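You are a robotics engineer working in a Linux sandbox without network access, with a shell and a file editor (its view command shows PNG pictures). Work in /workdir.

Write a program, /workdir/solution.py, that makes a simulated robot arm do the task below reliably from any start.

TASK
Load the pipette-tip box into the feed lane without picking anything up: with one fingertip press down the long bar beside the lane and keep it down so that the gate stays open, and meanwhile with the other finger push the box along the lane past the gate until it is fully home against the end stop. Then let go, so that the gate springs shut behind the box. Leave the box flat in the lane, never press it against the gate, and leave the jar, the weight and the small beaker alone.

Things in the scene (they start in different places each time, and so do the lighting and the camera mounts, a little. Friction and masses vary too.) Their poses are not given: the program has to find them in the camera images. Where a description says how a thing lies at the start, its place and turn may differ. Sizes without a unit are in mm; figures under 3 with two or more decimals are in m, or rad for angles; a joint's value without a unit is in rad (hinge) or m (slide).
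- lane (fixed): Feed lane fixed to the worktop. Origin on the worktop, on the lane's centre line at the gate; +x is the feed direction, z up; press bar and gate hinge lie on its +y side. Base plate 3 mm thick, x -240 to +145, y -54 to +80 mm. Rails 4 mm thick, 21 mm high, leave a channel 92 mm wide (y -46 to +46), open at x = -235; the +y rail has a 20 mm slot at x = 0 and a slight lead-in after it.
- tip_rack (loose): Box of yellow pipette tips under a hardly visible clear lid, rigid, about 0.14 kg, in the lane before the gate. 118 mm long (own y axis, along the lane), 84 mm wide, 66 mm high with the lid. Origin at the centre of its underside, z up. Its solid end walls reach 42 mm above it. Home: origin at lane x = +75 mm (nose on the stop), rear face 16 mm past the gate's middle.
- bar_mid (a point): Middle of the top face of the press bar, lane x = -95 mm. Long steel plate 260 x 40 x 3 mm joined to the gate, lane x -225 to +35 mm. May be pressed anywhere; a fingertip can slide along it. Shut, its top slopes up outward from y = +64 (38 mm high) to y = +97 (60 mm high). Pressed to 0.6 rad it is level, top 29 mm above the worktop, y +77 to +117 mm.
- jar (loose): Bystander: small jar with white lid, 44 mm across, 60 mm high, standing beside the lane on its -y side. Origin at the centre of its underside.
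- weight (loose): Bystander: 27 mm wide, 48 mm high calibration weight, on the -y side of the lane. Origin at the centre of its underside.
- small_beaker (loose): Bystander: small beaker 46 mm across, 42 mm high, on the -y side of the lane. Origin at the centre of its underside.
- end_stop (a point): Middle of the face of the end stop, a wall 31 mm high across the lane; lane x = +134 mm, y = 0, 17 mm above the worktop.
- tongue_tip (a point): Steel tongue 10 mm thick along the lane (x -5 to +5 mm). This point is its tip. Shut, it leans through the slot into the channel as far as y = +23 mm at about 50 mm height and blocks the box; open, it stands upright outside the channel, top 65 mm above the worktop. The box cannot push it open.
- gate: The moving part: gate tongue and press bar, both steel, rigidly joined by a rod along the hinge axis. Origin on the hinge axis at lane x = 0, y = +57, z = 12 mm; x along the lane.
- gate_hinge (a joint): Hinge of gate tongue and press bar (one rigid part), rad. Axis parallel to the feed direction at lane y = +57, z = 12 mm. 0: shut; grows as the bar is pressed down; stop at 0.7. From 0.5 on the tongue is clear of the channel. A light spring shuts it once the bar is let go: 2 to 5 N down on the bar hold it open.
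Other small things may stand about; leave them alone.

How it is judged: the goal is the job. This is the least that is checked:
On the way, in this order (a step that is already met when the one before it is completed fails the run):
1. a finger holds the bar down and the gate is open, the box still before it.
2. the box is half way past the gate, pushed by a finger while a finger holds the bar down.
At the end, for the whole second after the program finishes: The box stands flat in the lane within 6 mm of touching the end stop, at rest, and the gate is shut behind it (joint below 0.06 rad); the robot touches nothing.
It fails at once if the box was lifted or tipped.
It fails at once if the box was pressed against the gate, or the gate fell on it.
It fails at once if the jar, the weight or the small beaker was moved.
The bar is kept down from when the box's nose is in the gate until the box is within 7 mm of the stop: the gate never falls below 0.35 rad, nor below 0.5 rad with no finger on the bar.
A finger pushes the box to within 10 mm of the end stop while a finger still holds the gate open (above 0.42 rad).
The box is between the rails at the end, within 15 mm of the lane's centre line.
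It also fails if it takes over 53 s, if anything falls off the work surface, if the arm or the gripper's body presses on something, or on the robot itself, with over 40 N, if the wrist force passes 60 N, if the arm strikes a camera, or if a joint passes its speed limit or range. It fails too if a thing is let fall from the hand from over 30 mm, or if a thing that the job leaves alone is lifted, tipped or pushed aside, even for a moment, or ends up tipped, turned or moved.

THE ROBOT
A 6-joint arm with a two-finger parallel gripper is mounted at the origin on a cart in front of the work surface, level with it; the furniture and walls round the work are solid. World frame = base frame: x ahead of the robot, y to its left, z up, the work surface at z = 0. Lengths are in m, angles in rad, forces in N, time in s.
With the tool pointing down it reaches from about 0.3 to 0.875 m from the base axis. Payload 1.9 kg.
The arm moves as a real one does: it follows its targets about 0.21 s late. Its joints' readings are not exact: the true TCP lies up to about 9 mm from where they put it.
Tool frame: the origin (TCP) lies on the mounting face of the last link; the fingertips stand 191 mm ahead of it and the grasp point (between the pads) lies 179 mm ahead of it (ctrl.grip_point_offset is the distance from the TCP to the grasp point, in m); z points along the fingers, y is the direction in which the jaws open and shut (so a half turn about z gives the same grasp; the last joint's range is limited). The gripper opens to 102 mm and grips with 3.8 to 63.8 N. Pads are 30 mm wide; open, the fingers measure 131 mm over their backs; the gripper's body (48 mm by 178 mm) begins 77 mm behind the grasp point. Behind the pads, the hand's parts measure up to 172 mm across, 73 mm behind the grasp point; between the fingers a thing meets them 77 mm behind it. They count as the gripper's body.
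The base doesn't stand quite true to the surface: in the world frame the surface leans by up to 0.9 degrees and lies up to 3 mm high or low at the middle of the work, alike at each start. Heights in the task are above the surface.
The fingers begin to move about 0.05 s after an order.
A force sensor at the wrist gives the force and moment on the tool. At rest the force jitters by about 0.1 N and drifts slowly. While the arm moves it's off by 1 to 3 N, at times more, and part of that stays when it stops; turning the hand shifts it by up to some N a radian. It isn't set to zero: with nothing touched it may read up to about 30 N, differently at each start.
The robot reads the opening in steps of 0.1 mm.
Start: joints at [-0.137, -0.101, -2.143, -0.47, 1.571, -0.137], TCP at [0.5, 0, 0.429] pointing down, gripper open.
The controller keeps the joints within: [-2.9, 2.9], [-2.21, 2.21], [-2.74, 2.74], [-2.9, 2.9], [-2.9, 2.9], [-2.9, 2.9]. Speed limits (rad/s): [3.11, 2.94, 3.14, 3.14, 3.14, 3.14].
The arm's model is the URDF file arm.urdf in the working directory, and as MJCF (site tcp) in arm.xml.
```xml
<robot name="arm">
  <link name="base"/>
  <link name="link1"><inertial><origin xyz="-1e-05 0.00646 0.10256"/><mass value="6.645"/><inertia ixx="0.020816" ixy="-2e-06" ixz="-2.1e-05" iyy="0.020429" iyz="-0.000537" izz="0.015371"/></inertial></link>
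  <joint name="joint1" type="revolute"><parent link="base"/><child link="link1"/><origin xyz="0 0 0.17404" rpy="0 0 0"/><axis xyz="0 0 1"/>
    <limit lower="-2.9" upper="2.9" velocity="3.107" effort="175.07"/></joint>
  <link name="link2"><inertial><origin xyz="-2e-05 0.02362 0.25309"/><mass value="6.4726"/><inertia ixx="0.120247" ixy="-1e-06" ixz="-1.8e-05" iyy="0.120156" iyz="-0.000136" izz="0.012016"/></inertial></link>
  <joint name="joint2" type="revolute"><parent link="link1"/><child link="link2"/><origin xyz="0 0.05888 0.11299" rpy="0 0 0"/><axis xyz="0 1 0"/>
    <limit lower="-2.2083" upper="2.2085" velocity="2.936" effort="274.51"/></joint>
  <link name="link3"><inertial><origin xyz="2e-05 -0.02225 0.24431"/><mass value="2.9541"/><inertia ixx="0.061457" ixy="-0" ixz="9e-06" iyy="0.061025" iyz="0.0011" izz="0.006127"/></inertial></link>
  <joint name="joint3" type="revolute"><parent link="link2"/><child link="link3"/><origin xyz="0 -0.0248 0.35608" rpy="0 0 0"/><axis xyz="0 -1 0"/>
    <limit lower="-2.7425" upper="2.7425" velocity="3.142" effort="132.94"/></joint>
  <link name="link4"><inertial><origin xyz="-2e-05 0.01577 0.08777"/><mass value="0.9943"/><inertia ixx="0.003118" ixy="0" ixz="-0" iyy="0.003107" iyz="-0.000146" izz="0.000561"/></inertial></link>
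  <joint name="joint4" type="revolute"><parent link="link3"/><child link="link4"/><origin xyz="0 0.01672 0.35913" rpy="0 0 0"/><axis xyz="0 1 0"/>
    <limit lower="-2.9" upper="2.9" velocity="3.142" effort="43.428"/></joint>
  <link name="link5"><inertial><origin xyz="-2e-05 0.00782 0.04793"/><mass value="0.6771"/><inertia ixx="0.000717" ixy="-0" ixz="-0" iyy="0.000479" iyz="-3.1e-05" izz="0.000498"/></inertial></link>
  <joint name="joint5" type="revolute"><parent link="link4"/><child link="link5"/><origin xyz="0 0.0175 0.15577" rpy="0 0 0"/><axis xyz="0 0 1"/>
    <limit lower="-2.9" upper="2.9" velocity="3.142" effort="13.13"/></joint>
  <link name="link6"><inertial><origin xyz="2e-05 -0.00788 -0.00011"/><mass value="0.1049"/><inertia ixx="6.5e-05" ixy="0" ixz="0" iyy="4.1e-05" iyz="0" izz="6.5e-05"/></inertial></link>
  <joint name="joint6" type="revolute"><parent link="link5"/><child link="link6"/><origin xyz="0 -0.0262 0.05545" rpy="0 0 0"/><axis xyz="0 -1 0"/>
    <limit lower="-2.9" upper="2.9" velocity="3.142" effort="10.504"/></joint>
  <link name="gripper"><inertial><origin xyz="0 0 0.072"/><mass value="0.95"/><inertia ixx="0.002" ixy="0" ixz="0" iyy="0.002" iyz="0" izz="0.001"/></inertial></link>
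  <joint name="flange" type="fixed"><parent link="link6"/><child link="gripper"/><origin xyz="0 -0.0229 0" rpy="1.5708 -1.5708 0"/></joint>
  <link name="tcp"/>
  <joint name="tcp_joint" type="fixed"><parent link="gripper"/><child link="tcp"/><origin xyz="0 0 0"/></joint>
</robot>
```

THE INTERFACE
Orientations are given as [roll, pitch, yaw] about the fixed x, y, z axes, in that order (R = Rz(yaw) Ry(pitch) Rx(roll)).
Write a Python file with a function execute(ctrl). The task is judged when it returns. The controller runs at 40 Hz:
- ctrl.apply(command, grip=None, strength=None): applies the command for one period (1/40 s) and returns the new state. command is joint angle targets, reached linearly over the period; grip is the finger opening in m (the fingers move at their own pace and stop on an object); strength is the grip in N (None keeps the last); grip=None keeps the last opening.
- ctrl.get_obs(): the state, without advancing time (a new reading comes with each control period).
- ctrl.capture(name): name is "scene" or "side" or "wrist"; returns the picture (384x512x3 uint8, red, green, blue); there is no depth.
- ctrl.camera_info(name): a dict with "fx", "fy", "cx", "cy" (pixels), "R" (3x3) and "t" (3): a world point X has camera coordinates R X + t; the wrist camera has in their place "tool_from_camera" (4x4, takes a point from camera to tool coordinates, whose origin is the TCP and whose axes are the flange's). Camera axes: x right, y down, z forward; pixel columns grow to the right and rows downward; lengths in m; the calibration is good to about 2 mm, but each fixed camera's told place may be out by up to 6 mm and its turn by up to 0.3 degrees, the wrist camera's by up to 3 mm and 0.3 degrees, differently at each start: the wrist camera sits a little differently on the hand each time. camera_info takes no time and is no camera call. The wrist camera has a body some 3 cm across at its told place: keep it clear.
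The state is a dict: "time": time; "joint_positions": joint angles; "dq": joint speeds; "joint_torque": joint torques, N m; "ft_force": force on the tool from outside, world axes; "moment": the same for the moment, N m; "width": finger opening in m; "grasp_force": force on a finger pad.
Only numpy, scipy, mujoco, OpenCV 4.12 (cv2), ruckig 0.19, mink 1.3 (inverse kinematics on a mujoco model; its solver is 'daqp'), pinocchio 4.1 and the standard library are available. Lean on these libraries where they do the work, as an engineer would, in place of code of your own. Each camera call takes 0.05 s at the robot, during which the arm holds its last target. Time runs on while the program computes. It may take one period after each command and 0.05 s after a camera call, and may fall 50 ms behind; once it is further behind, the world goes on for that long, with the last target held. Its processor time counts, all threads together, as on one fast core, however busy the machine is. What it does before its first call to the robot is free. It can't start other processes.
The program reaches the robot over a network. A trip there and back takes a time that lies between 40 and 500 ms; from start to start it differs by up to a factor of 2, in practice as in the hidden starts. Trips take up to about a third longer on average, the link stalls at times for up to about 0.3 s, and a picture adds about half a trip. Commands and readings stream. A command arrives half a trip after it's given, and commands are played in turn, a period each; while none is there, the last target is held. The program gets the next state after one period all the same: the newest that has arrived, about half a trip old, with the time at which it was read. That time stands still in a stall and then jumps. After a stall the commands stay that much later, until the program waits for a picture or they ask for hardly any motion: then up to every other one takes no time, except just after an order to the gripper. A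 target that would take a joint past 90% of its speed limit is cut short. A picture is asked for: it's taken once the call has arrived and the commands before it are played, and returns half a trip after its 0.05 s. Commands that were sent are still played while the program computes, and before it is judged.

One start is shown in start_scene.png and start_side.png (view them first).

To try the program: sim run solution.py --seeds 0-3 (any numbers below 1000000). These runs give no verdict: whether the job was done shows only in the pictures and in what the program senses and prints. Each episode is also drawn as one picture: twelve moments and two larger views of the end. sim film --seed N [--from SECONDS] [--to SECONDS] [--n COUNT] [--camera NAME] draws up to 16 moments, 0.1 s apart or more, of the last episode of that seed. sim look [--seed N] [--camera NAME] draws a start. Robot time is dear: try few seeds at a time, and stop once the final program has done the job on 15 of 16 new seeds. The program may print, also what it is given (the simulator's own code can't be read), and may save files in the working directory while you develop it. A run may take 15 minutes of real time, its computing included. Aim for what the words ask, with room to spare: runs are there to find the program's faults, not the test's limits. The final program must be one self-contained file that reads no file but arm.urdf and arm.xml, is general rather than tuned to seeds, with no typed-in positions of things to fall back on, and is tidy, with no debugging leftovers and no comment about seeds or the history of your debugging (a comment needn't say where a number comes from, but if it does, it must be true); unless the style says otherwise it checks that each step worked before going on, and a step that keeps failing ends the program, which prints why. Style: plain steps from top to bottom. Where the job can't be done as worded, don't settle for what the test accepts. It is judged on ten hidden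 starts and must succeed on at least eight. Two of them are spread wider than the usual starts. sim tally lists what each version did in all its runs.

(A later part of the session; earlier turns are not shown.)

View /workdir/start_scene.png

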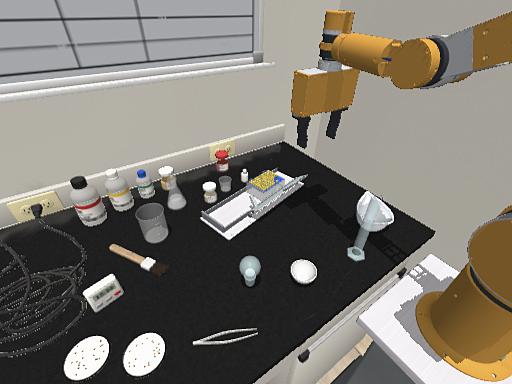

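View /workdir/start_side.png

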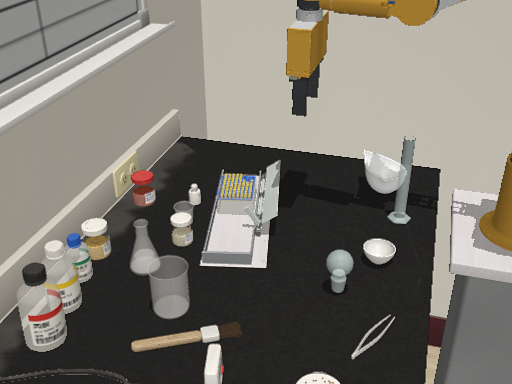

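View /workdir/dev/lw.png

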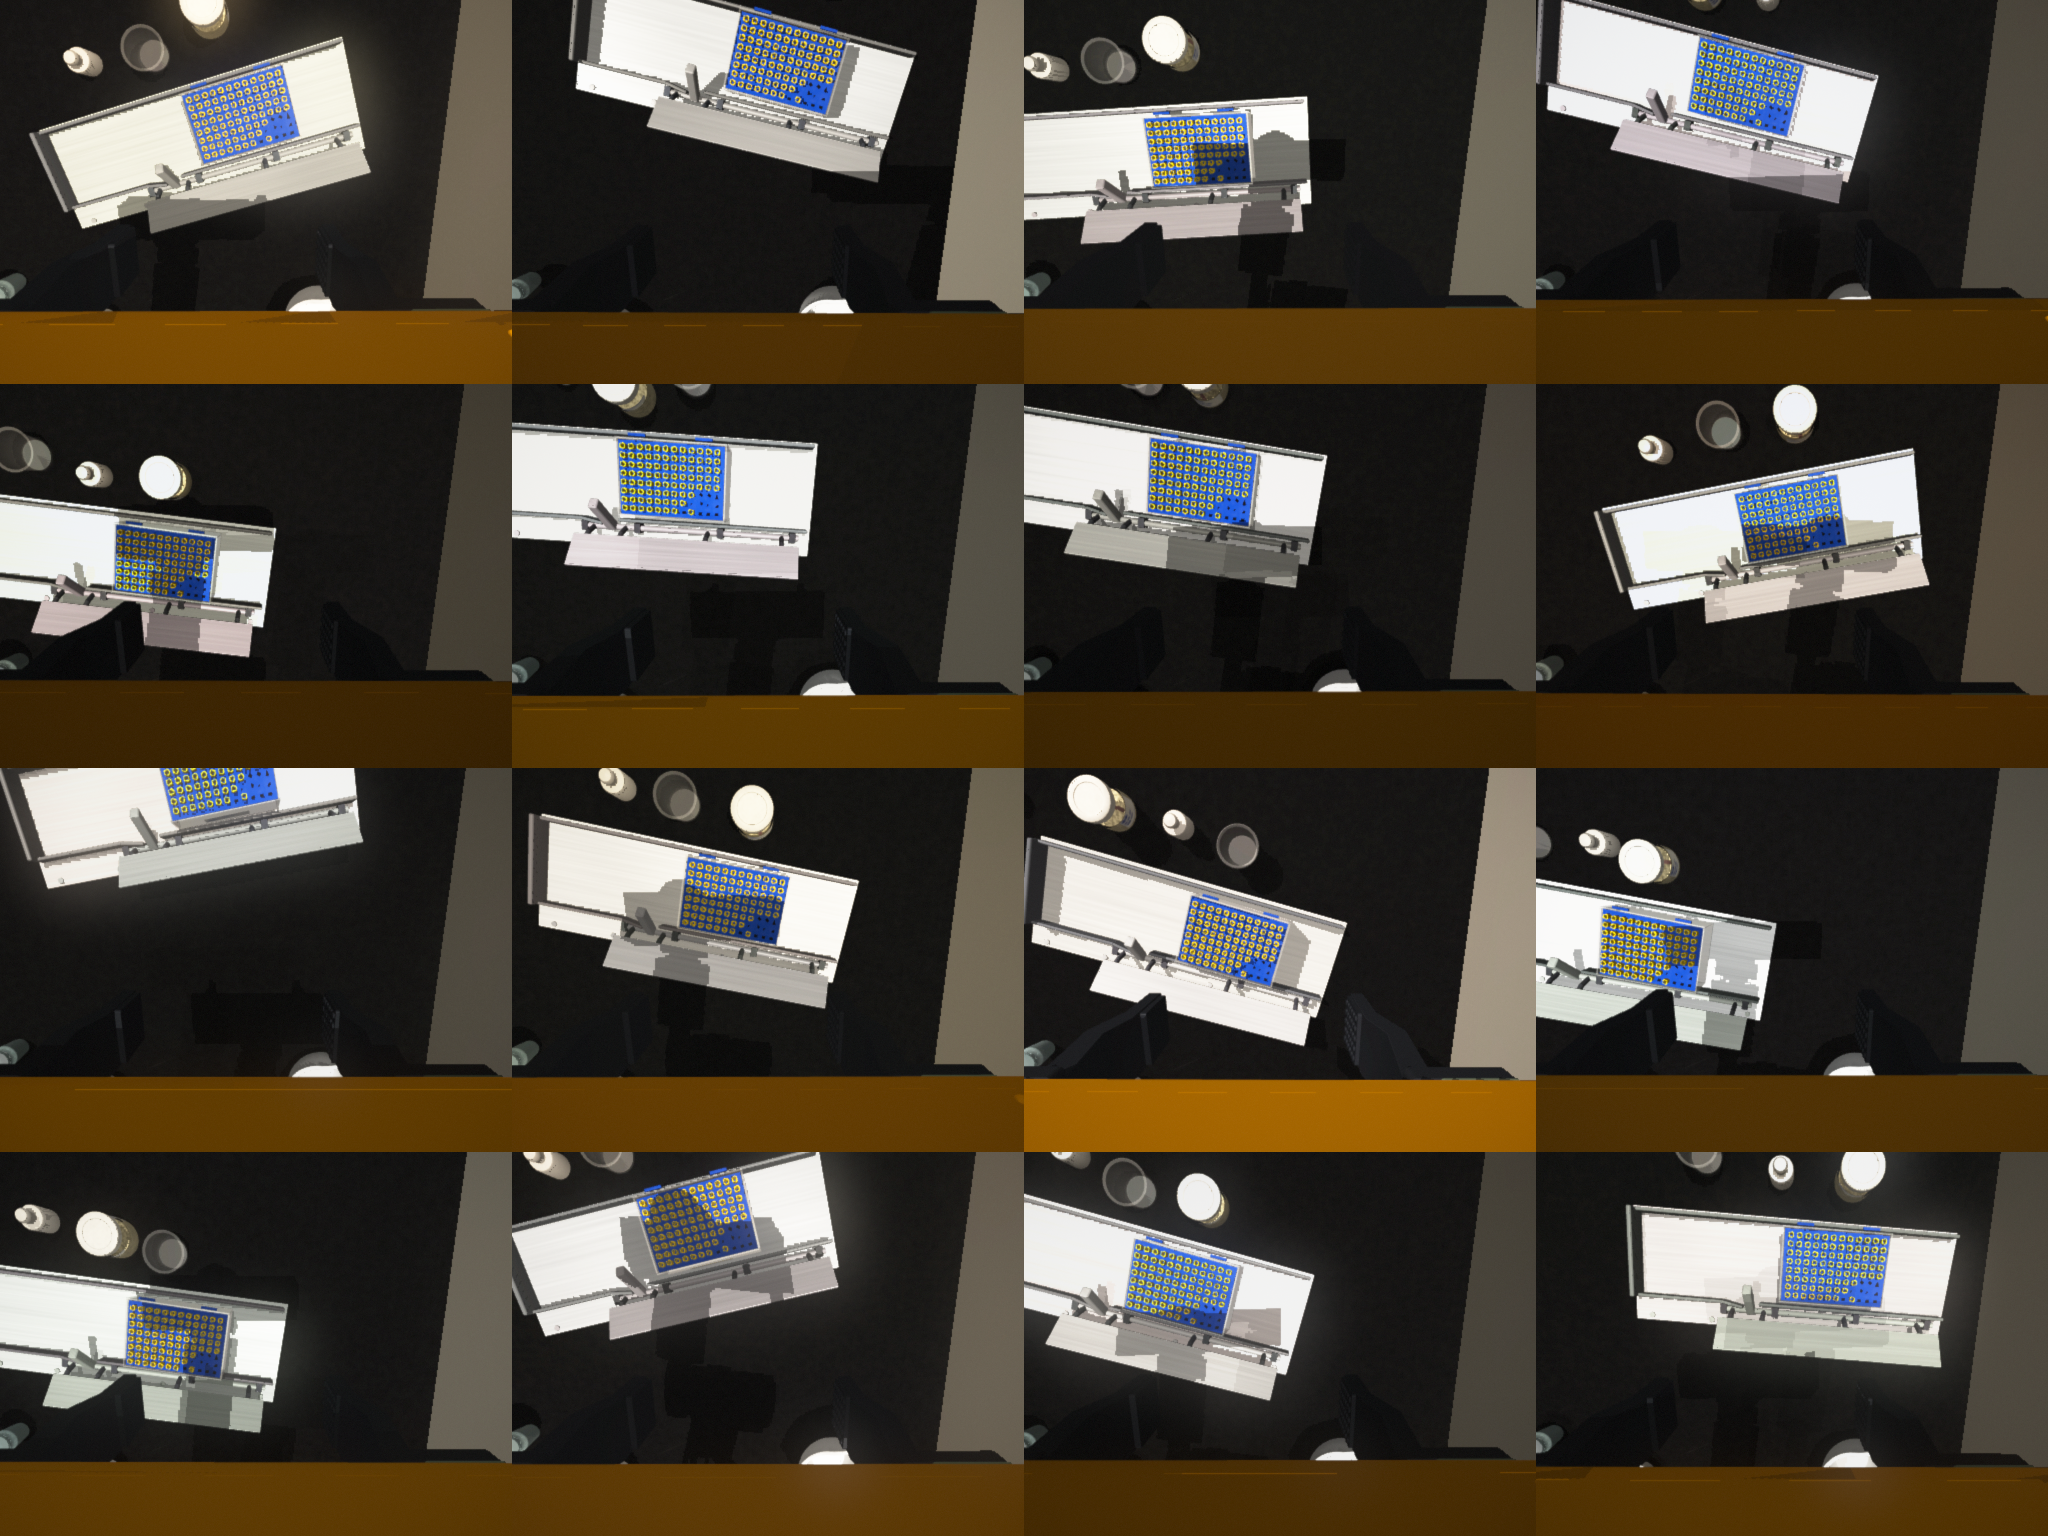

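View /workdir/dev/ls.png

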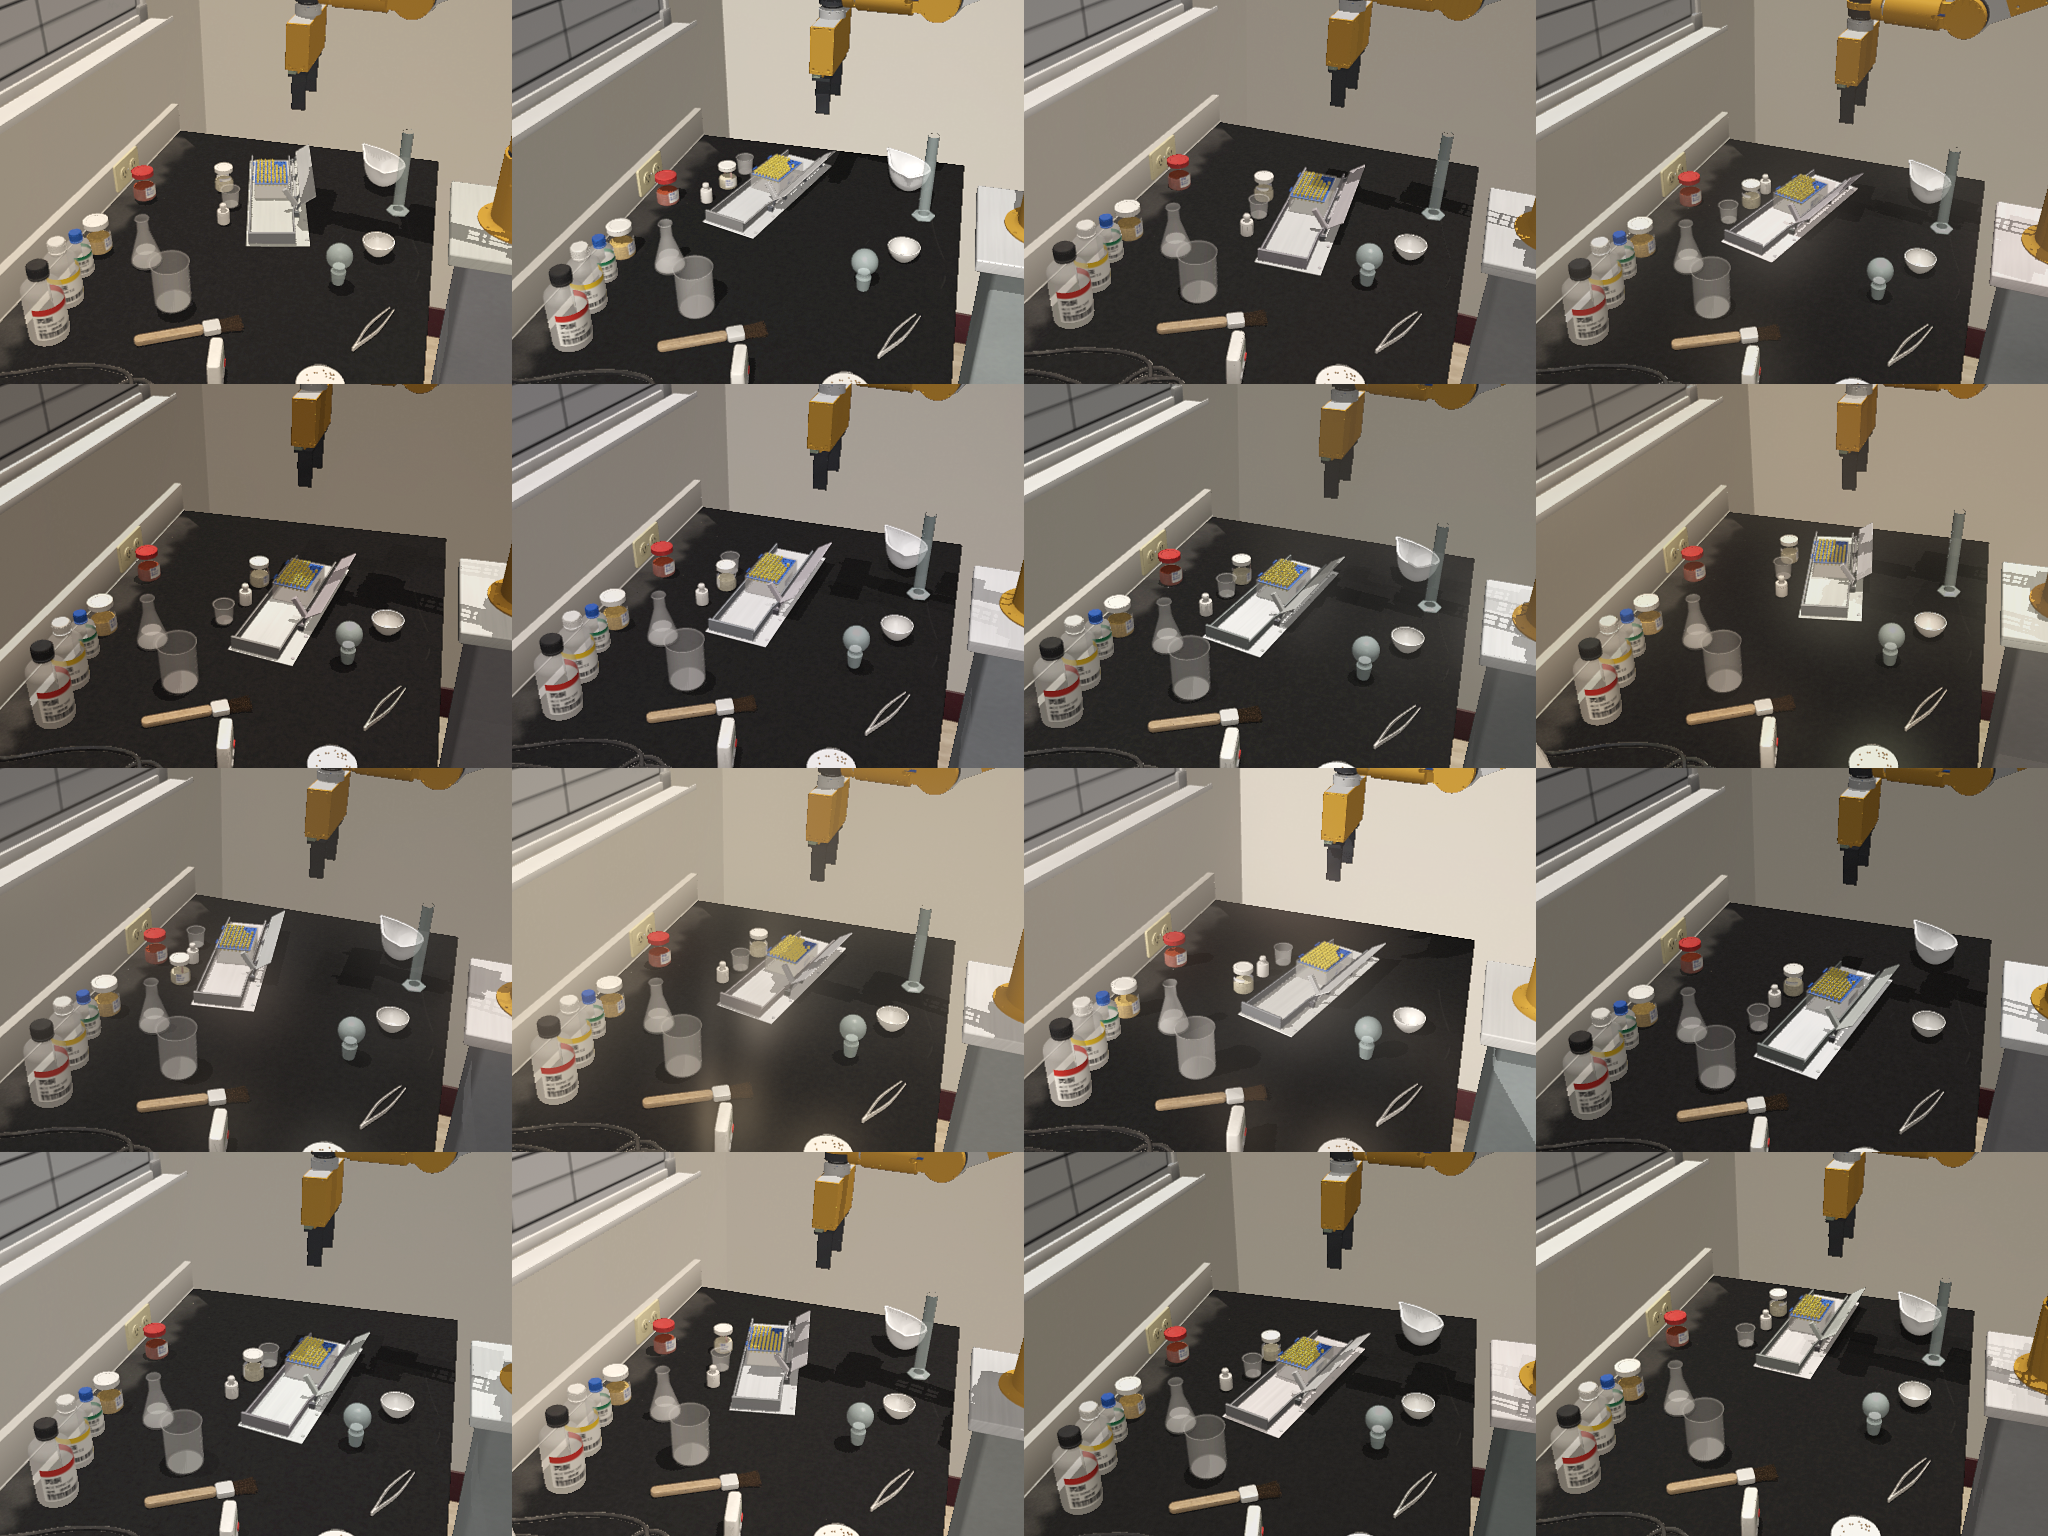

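```bash
cd /workdir && cat > solution.py <<'E'
"""Load the pipette-tip box into the feed lane.

The hand points down with its jaws across the lane. One fingertip holds the press
bar down and slides along it while the other finger pushes the box home.
The cameras find the lane and the box; the bar's stop and the end stop are felt for.
Lengths are in m, angles in rad, forces in N. "Lane frame" is as in the task.
"""
import itertools

import cv2
import mink
import mujoco
import numpy as np
from ruckig import InputParameter, Ruckig, Trajectory
from scipy.ndimage import map_coordinates
from scipy.optimize import least_squares
from scipy.spatial.transform import Rotation

DT = 1 / 40

# The lane and the box, in the lane frame
PLATE = ((-0.240, 0.145), (-0.054, 0.080), (0.0, 0.003))
RAIL = ((-0.235, 0.134), (-0.050, -0.046), (0.003, 0.021))
END_STOP = ((0.134, 0.142), (-0.052, 0.052), (0.003, 0.031))
BAR = ((-0.225, 0.035), (0.077, 0.117), (0.026, 0.029))   # when level
HINGE = np.array([0.0, 0.057, 0.012])
BAR_LEVEL, BAR_STOP = 0.6, 0.7                            # gate angles
BOX_LENGTH, BOX_WIDTH = 0.118, 0.084
BOX_HOME = 0.075
DECK_Z = 0.047                                            # the blue deck that holds the tips

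# The hand
FINGER_LENGTH = 0.191
PAD_WIDTH = 0.030
TIP_THICKNESS = 0.011

# The plan
BAR_FINGER_Y = 0.101     # middle of the finger on the level bar
PUSH_FINGER_Y = 0.003    # middle of the finger behind the box
OPENING = BAR_FINGER_Y - PUSH_FINGER_Y - TIP_THICKNESS
HAND_Y = (BAR_FINGER_Y + PUSH_FINGER_Y) / 2
VIEW_Z = 0.22            # fingertip height for the wrist pictures
REAR_VIEW_X, FRONT_VIEW_X = -0.19, -0.02
HOVER_Z = 0.09           # fingertips clear of everything in the lane
BOX_CLEARANCE = 0.014    # between the pushing finger and the box on the way down
HOLD_ABOVE_STOP = 0.003  # the bar slides under the finger a little above its stop
TOUCH_SPEED = 0.004
PUSH_SPEED = 0.035
TOUCH_FORCE = 5.0        # rise in force that means a hard stop
BLOCKED_FORCE = 14.0


class StepFailed(Exception):
    """A step did not work; the message says why."""


# ---------------------------------------------------------------- geometry

def pose(rotation, position):
    T = np.eye(4)
    T[:3, :3], T[:3, 3] = rotation, position
    return T


def transform(T, points):
    return np.asarray(points) @ T[:3, :3].T + T[:3, 3]


def lane_pose(p):
    """World-from-lane transform for p = (x, y, z, roll, pitch, yaw)."""
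    return pose(Rotation.from_euler("xyz", p[3:]).as_matrix(), p[:3])


def corners(extent):
    return np.array(list(itertools.product(*extent)))


def swing(points, gate_angle):
    """Where points given on the level bar lie at another gate angle."""
    turn = Rotation.from_euler("x", BAR_LEVEL - gate_angle)
    return HINGE + turn.apply(np.asarray(points) - HINGE)


def hand_pose(lane, tip):
    """TCP pose with the point between the fingertips at `tip` (lane frame)."""
    return lane @ pose(np.diag([1.0, -1.0, -1.0]), np.add(tip, (0, 0, FINGER_LENGTH)))


def tip_on_bar(x, gate_angle):
    """Point between the fingertips while one of them holds the gate at this angle."""
    edge = BAR_FINGER_Y + TIP_THICKNESS / 2
    return swing((x, edge, BAR[2][1]), gate_angle) - (0, edge - HAND_Y, 0)


# ---------------------------------------------------------------- vision

class View:
    """A picture with the camera that took it."""

    def __init__(self, image, info, tcp=None):
        self.focal = np.array([info["fx"], info["fy"]])
        self.centre = np.array([info["cx"], info["cy"]])
        self.rows, self.cols = image.shape[:2]
        if tcp is None:
            self.from_world = pose(info["R"], info["t"])
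        else:
            self.from_world = np.linalg.inv(tcp @ np.array(info["tool_from_camera"]))
            tips = [(PAD_WIDTH / 2, y, FINGER_LENGTH) for y in (-0.06, 0.06)]
            self.rows = int(self.project(transform(tcp, tips))[:, 1].min()) - 8   # above the hand
        self.value = image.max(axis=2).astype(np.float32)
        hsv = cv2.cvtColor(image, cv2.COLOR_RGB2HSV)
        self.blue = cv2.inRange(hsv, (102, 110, 45), (125, 255, 255)) > 0
        self.yellow = cv2.inRange(hsv, (21, 90, 55), (36, 255, 255)) > 0

    def project(self, points):
        p = transform(self.from_world, points)
        return p[..., :2] / np.maximum(p[..., 2:], 1e-3) * self.focal + self.centre

    def sees(self, pixels):
        u, v = pixels[..., 0], pixels[..., 1]
        return (u >= 1) & (u <= self.cols - 2) & (v >= 1) & (v <= self.rows - 2)

    def sample(self, layer, pixels):
        """Values of an image layer at the pixels, zero where the camera cannot see."""
        values = map_coordinates(layer.astype(np.float32), [pixels[..., 1], pixels[..., 0]], order=1)
        return values * self.sees(pixels)


def level_grid(xs, ys, z):
    return np.stack(np.meshgrid(xs, ys, [z], indexing="ij"), axis=-1)[:, :, 0]


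def find_lane_roughly(views):
    """Lane pose from the fixed cameras: find the box by colour, then the pale plate round it."""
    cell = 0.005
    xs, ys = np.arange(0.25, 1.0, cell), np.arange(-0.55, 0.55, cell)
    top = level_grid(xs, ys, DECK_Z + 0.005)
    coloured = np.min([v.sample(v.blue | v.yellow, v.project(top)) for v in views], axis=0)
    density = cv2.GaussianBlur(coloured, (0, 0), 0.025 / cell)
    if density.max() < 0.25:
        raise StepFailed("the fixed cameras do not show the box")
    box = top[np.unravel_index(density.argmax(), density.shape)][:2]

    floor = level_grid(xs, ys, PLATE[2][1])
    pale = np.min([v.sample(v.value, v.project(floor)) for v in views], axis=0)
    pale = np.clip((pale - 55) / 35, 0, 1)
    (x0, x1), (y0, y1), _ = PLATE
    spots = level_grid(np.arange(x0 - 0.035, x1 + 0.04, 0.01),
                       np.arange(y0 - 0.025, y1 + 0.04, 0.01), 0).reshape(-1, 3)[:, :2]
    on_plate = np.all((spots > (x0, y0)) & (spots < (x1, y1)), axis=1)
    weights = np.where(on_plate, 1 / on_plate.sum(), -1 / (~on_plate).sum())
    box_places = np.array([(x, 0) for x in np.arange(-0.17, -0.06, 0.005)])
    best_score, best = 0.3, None
    for yaw in np.radians(np.arange(-180, 180, 2)):
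        turn = np.array([[np.cos(yaw), np.sin(yaw)], [-np.sin(yaw), np.cos(yaw)]])
        origins = box - box_places @ turn
        cells = (origins[:, None] + spots @ turn - (xs[0], ys[0])) / cell
        scores = map_coordinates(pale, [cells[..., 0], cells[..., 1]], order=0) @ weights
        if scores.max() > best_score:
            best_score, best = scores.max(), np.array([*origins[scores.argmax()], 0, 0, 0, yaw])
    if best is None:
        raise StepFailed("the fixed cameras do not show the lane round the box")
    return best


def outline():
    """Points on the top edges of the plate and the shut bar, their outward directions,
    and which of them belong to the bar."""
    def rim(extent):
        (x0, x1), (y0, y1), (_, z) = extent
        along, across = np.arange(x0 + 0.005, x1, 0.006), np.arange(y0 + 0.004, y1 - 0.002, 0.003)
        sides = [((x, y, z), (0, s, 0)) for y, s in ((y0, -1), (y1, 1)) for x in along]
        ends = [((x, y, z), (s, 0, 0)) for x, s in ((x0, -1), (x1, 1)) for y in across]
        return np.array(sides + ends).transpose(1, 0, 2)

    plate, plate_out = rim(PLATE)
    bar, bar_out = rim(BAR)
    points = np.vstack([plate, swing(bar, 0)])
    outward = np.vstack([plate_out, swing(bar + bar_out, 0) - swing(bar, 0)])
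    return points, outward, np.arange(len(points)) >= len(plate)


def measure_outline(view, lane, reach):
    """Look `reach` pixels to either side of the lane's outline for the step from pale to dark.

    Returns the lane points, image normals and step pixels where one was found, and for each
    whether it lies on the bar."""
    points, outward, on_bar = outline()
    tangent = np.cross(outward, np.where(on_bar[:, None], swing(HINGE + (0, 0, 1), 0) - HINGE, (0, 0, 1)))
    pixels = view.project(transform(lane, points))
    along = view.project(transform(lane, points + 0.001 * tangent)) - pixels
    normals = along[:, ::-1] * (1, -1) / np.linalg.norm(along, axis=1, keepdims=True)
    out = view.project(transform(lane, points + 0.001 * outward)) - pixels
    normals *= np.sign(np.sum(normals * out, axis=1, keepdims=True))

    silhouette = np.zeros(view.value.shape, np.uint8)
    for part in (corners(PLATE), corners(RAIL), corners(END_STOP), swing(corners(BAR), 0)):
        hull = cv2.convexHull(np.rint(view.project(transform(lane, part))).astype(np.int32))
        cv2.fillConvexPoly(silhouette, hull, 1)
    free = view.sample(silhouette, pixels + 2.5 * normals) + view.sample(silhouette, pixels + 6 * normals) == 0

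    offsets = np.arange(-reach - 2, reach + 5.1, 0.5)
    rays = pixels[:, None] + offsets[:, None] * normals[:, None]
    profiles = view.sample(view.value, rays)
    steps = np.zeros(len(points))
    found = free & view.sees(rays).all(axis=1)
    for i in np.flatnonzero(found):
        windows = np.lib.stride_tricks.sliding_window_view(profiles[i], 13)
        inside, outside = windows[:, :3].max(axis=1), windows[:, 6:].max(axis=1)
        contrast = (inside + 10) / (outside + 10)
        k = contrast.argmax()
        found[i] = contrast[k] > 1.6
        fall = np.maximum(-np.diff(windows[k, :9]), 0) ** 2 + 1e-9
        steps[i] = fall @ (offsets[k:k + 8] + 0.25) / fall.sum()
    targets = pixels + steps[:, None] * normals
    return points[found], normals[found], targets[found], on_bar[found]


def fit_lane(views, guess):
    """Refine the lane pose so that its outline matches the wrist pictures."""
    p = guess.copy()
    for reach in (22, 12, 5, 3):
        edges = [measure_outline(view, lane_pose(p), reach) for view in views]

        def misfit(p):
            lane = lane_pose(p)
            return np.concatenate([np.sum((view.project(transform(lane, points)) - targets) * normals, axis=1)
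                                   for view, (points, normals, targets, _) in zip(views, edges)])

        def cost(p):
            near_level = p[2:5] / (0.006, 0.012, 0.012)
            return np.concatenate([misfit(p), near_level * reach / 3])

        p = least_squares(cost, p, loss="soft_l1", f_scale=reach / 6, x_scale=0.01, max_nfev=15).x
    matched = np.abs(misfit(p)) < 1.5
    if matched.sum() < 70 or matched.mean() < 0.7:
        raise StepFailed(f"the lane's outline does not match the pictures ({matched.sum()} points agree)")
    return p


def find_box(view, lane):
    """Lane x of the box's centre, from the two ends of its blue deck."""
    xs = np.arange(-0.26, 0.16, 0.001)
    deck = level_grid(xs, np.arange(-0.032, 0.033, 0.001), DECK_Z)
    pixels = view.project(transform(lane, deck))
    on_deck = xs[view.sample(view.blue | view.yellow, pixels).mean(axis=1) > 0.3]
    if on_deck.size == 0 or abs(np.ptp(on_deck) - BOX_LENGTH) > 0.015:
        raise StepFailed("the wrist camera does not show the whole box in the lane")
    return (on_deck[0] + on_deck[-1]) / 2


# ---------------------------------------------------------------- the arm

class Arm:
    """Cartesian motion, force readings and pictures."""

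    def __init__(self, ctrl):
        self.ctrl = ctrl
        model = mujoco.MjModel.from_xml_path("arm.xml")
        self.measured, self.commanded = mink.Configuration(model), mink.Configuration(model)
        self.task = mink.FrameTask("tcp", "site", position_cost=1.0, orientation_cost=0.3)
        self.limits = [mink.ConfigurationLimit(model)]
        self.state = ctrl.get_obs()
        self.commanded.update(np.array(self.state["joint_positions"]))
        self.target = self.tcp()

    def tcp(self):
        self.measured.update(np.array(self.state["joint_positions"]))
        return self.measured.get_transform_frame_to_world("tcp", "site").as_matrix()

    def send(self, target):
        """Command a TCP pose for one period."""
        self.task.set_target(mink.SE3.from_matrix(target))
        for _ in range(2):
            velocity = mink.solve_ik(self.commanded, [self.task], DT, "daqp", 1e-9, limits=self.limits)
            self.commanded.integrate_inplace(velocity, DT)
        if np.linalg.norm(self.task.compute_error(self.commanded)) > 0.002:
            raise StepFailed("the hand's next pose is out of reach")
        self.target = target
        self.state = self.ctrl.apply(self.commanded.q, grip=OPENING, strength=60.0)

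    def move(self, goal, speed=0.25, stop=None):
        """Move in a straight line. Returns True if the condition `stop` cut the move short."""
        start = self.target
        shift = goal[:3, 3] - start[:3, 3]
        turn = Rotation.from_matrix(goal[:3, :3] @ start[:3, :3].T).as_rotvec()
        length = max(np.linalg.norm(shift), 0.2 * np.linalg.norm(turn), 1e-6)
        for s in progress(length, speed):
            if stop and stop():
                return True
            self.send(pose(Rotation.from_rotvec(s * turn).as_matrix() @ start[:3, :3], start[:3, 3] + s * shift))
        return False

    def settle(self, stop=None):
        """Hold the target until the arm has caught up with it or has come to rest against something."""
        still = 0
        for period in range(80):
            if stop and stop():
                return True
            last_time = self.state["time"]
            self.send(self.target)
            if self.state["time"] > last_time:
                still = still + 1 if np.abs(self.state["dq"]).max() < 0.006 else 0
            if still >= 3 and period >= 14:
                break
        return False

    def force(self):
        return np.array(self.state["ft_force"])

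    def mean_force(self):
        readings = []
        for _ in range(6):
            self.send(self.target)
            readings.append(self.force())
        return np.mean(readings, axis=0)

    def look(self, camera):
        image = self.ctrl.capture(camera)
        self.state = self.ctrl.get_obs()
        return View(image, self.ctrl.camera_info(camera), self.tcp() if camera == "wrist" else None)


def progress(length, speed):
    """Share of a path covered at each period of a jerk-limited move along it."""
    limits = InputParameter(1)
    limits.target_position = [length]
    limits.max_velocity, limits.max_acceleration, limits.max_jerk = [speed], [4 * speed], [30 * speed]
    trajectory = Trajectory(1)
    Ruckig(1).calculate(limits, trajectory)
    times = np.minimum(np.arange(DT, trajectory.duration + DT, DT), trajectory.duration)
    return [trajectory.at_time(t)[0][0] / length for t in times]
E
cat > dev/t1.py <<'E'
import sys,pickle,time; sys.path.insert(0,'.')
from solution import *
np.set_printoptions(precision=4,suppress=True)
def draw(v,im,p,reach=3):
    im=cv2.resize(im,None,fx=2,fy=2,interpolation=cv2.INTER_CUBIC)
    pts,n,t,b=measure_outline(v,lane_pose(p),reach)
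    for a in v.project(transform(lane_pose(p),outline()[0])): cv2.circle(im,tuple(np.rint(a*2+.5).astype(int)),1,(255,0,0),-1)
    for a in t: cv2.circle(im,tuple(np.rint(a*2+.5).astype(int)),1,(0,255,0),-1)
    return im
if __name__=='__main__':
    out,log=pickle.load(open('dev/survey.pkl','rb'))
    V=[View(o['im'],o['info'],o['T'] if o['name']=='wrist' else None) for o in out]
    t=time.time(); g=find_lane_roughly(V[:2]); print(g,time.time()-t)
    W=[i for i,o in enumerate(out) if o['name']=='wrist']; ims=[]
    for i in W:
        try:
            t=time.time(); p=fit_lane([V[i]],g); print(p,time.time()-t); ims.append(draw(V[i],out[i]['im'],p)); print(find_box(V[i],lane_pose(p)))
        except StepFailed as e: print(e)
    print(fit_lane([V[i] for i in W],g))
    while len(ims)<6: ims.append(ims[0]*0)
    cv2.imwrite('dev/a.png',np.vstack([np.hstack([x[:600] for x in ims[i:i+2]]) for i in (0,2,4)])[...,::-1])
E
python dev/t1.py
```

View /workdir/dev/a.png

```text
[0.5097 0.1511 0.     0.     0.     1.2566] 0.13684439659118652
[ 0.5154  0.1525  0.0033  0.0011 -0.001   1.2926] 0.03531241416931152
-0.08699999999999986
the lane's outline does not match the pictures (0 points agree)
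the lane's outline does not match the pictures (0 points agree)
the lane's outline does not match the pictures (0 points agree)
the lane's outline does not match the pictures (0 points agree)
[0.5172 0.1541 0.0024 0.0016 0.0027 1.2918] 0.02793717384338379
the wrist camera does not show the whole box in the lane
[ 0.5165  0.154   0.0003 -0.0543  0.0054  1.2951]
```

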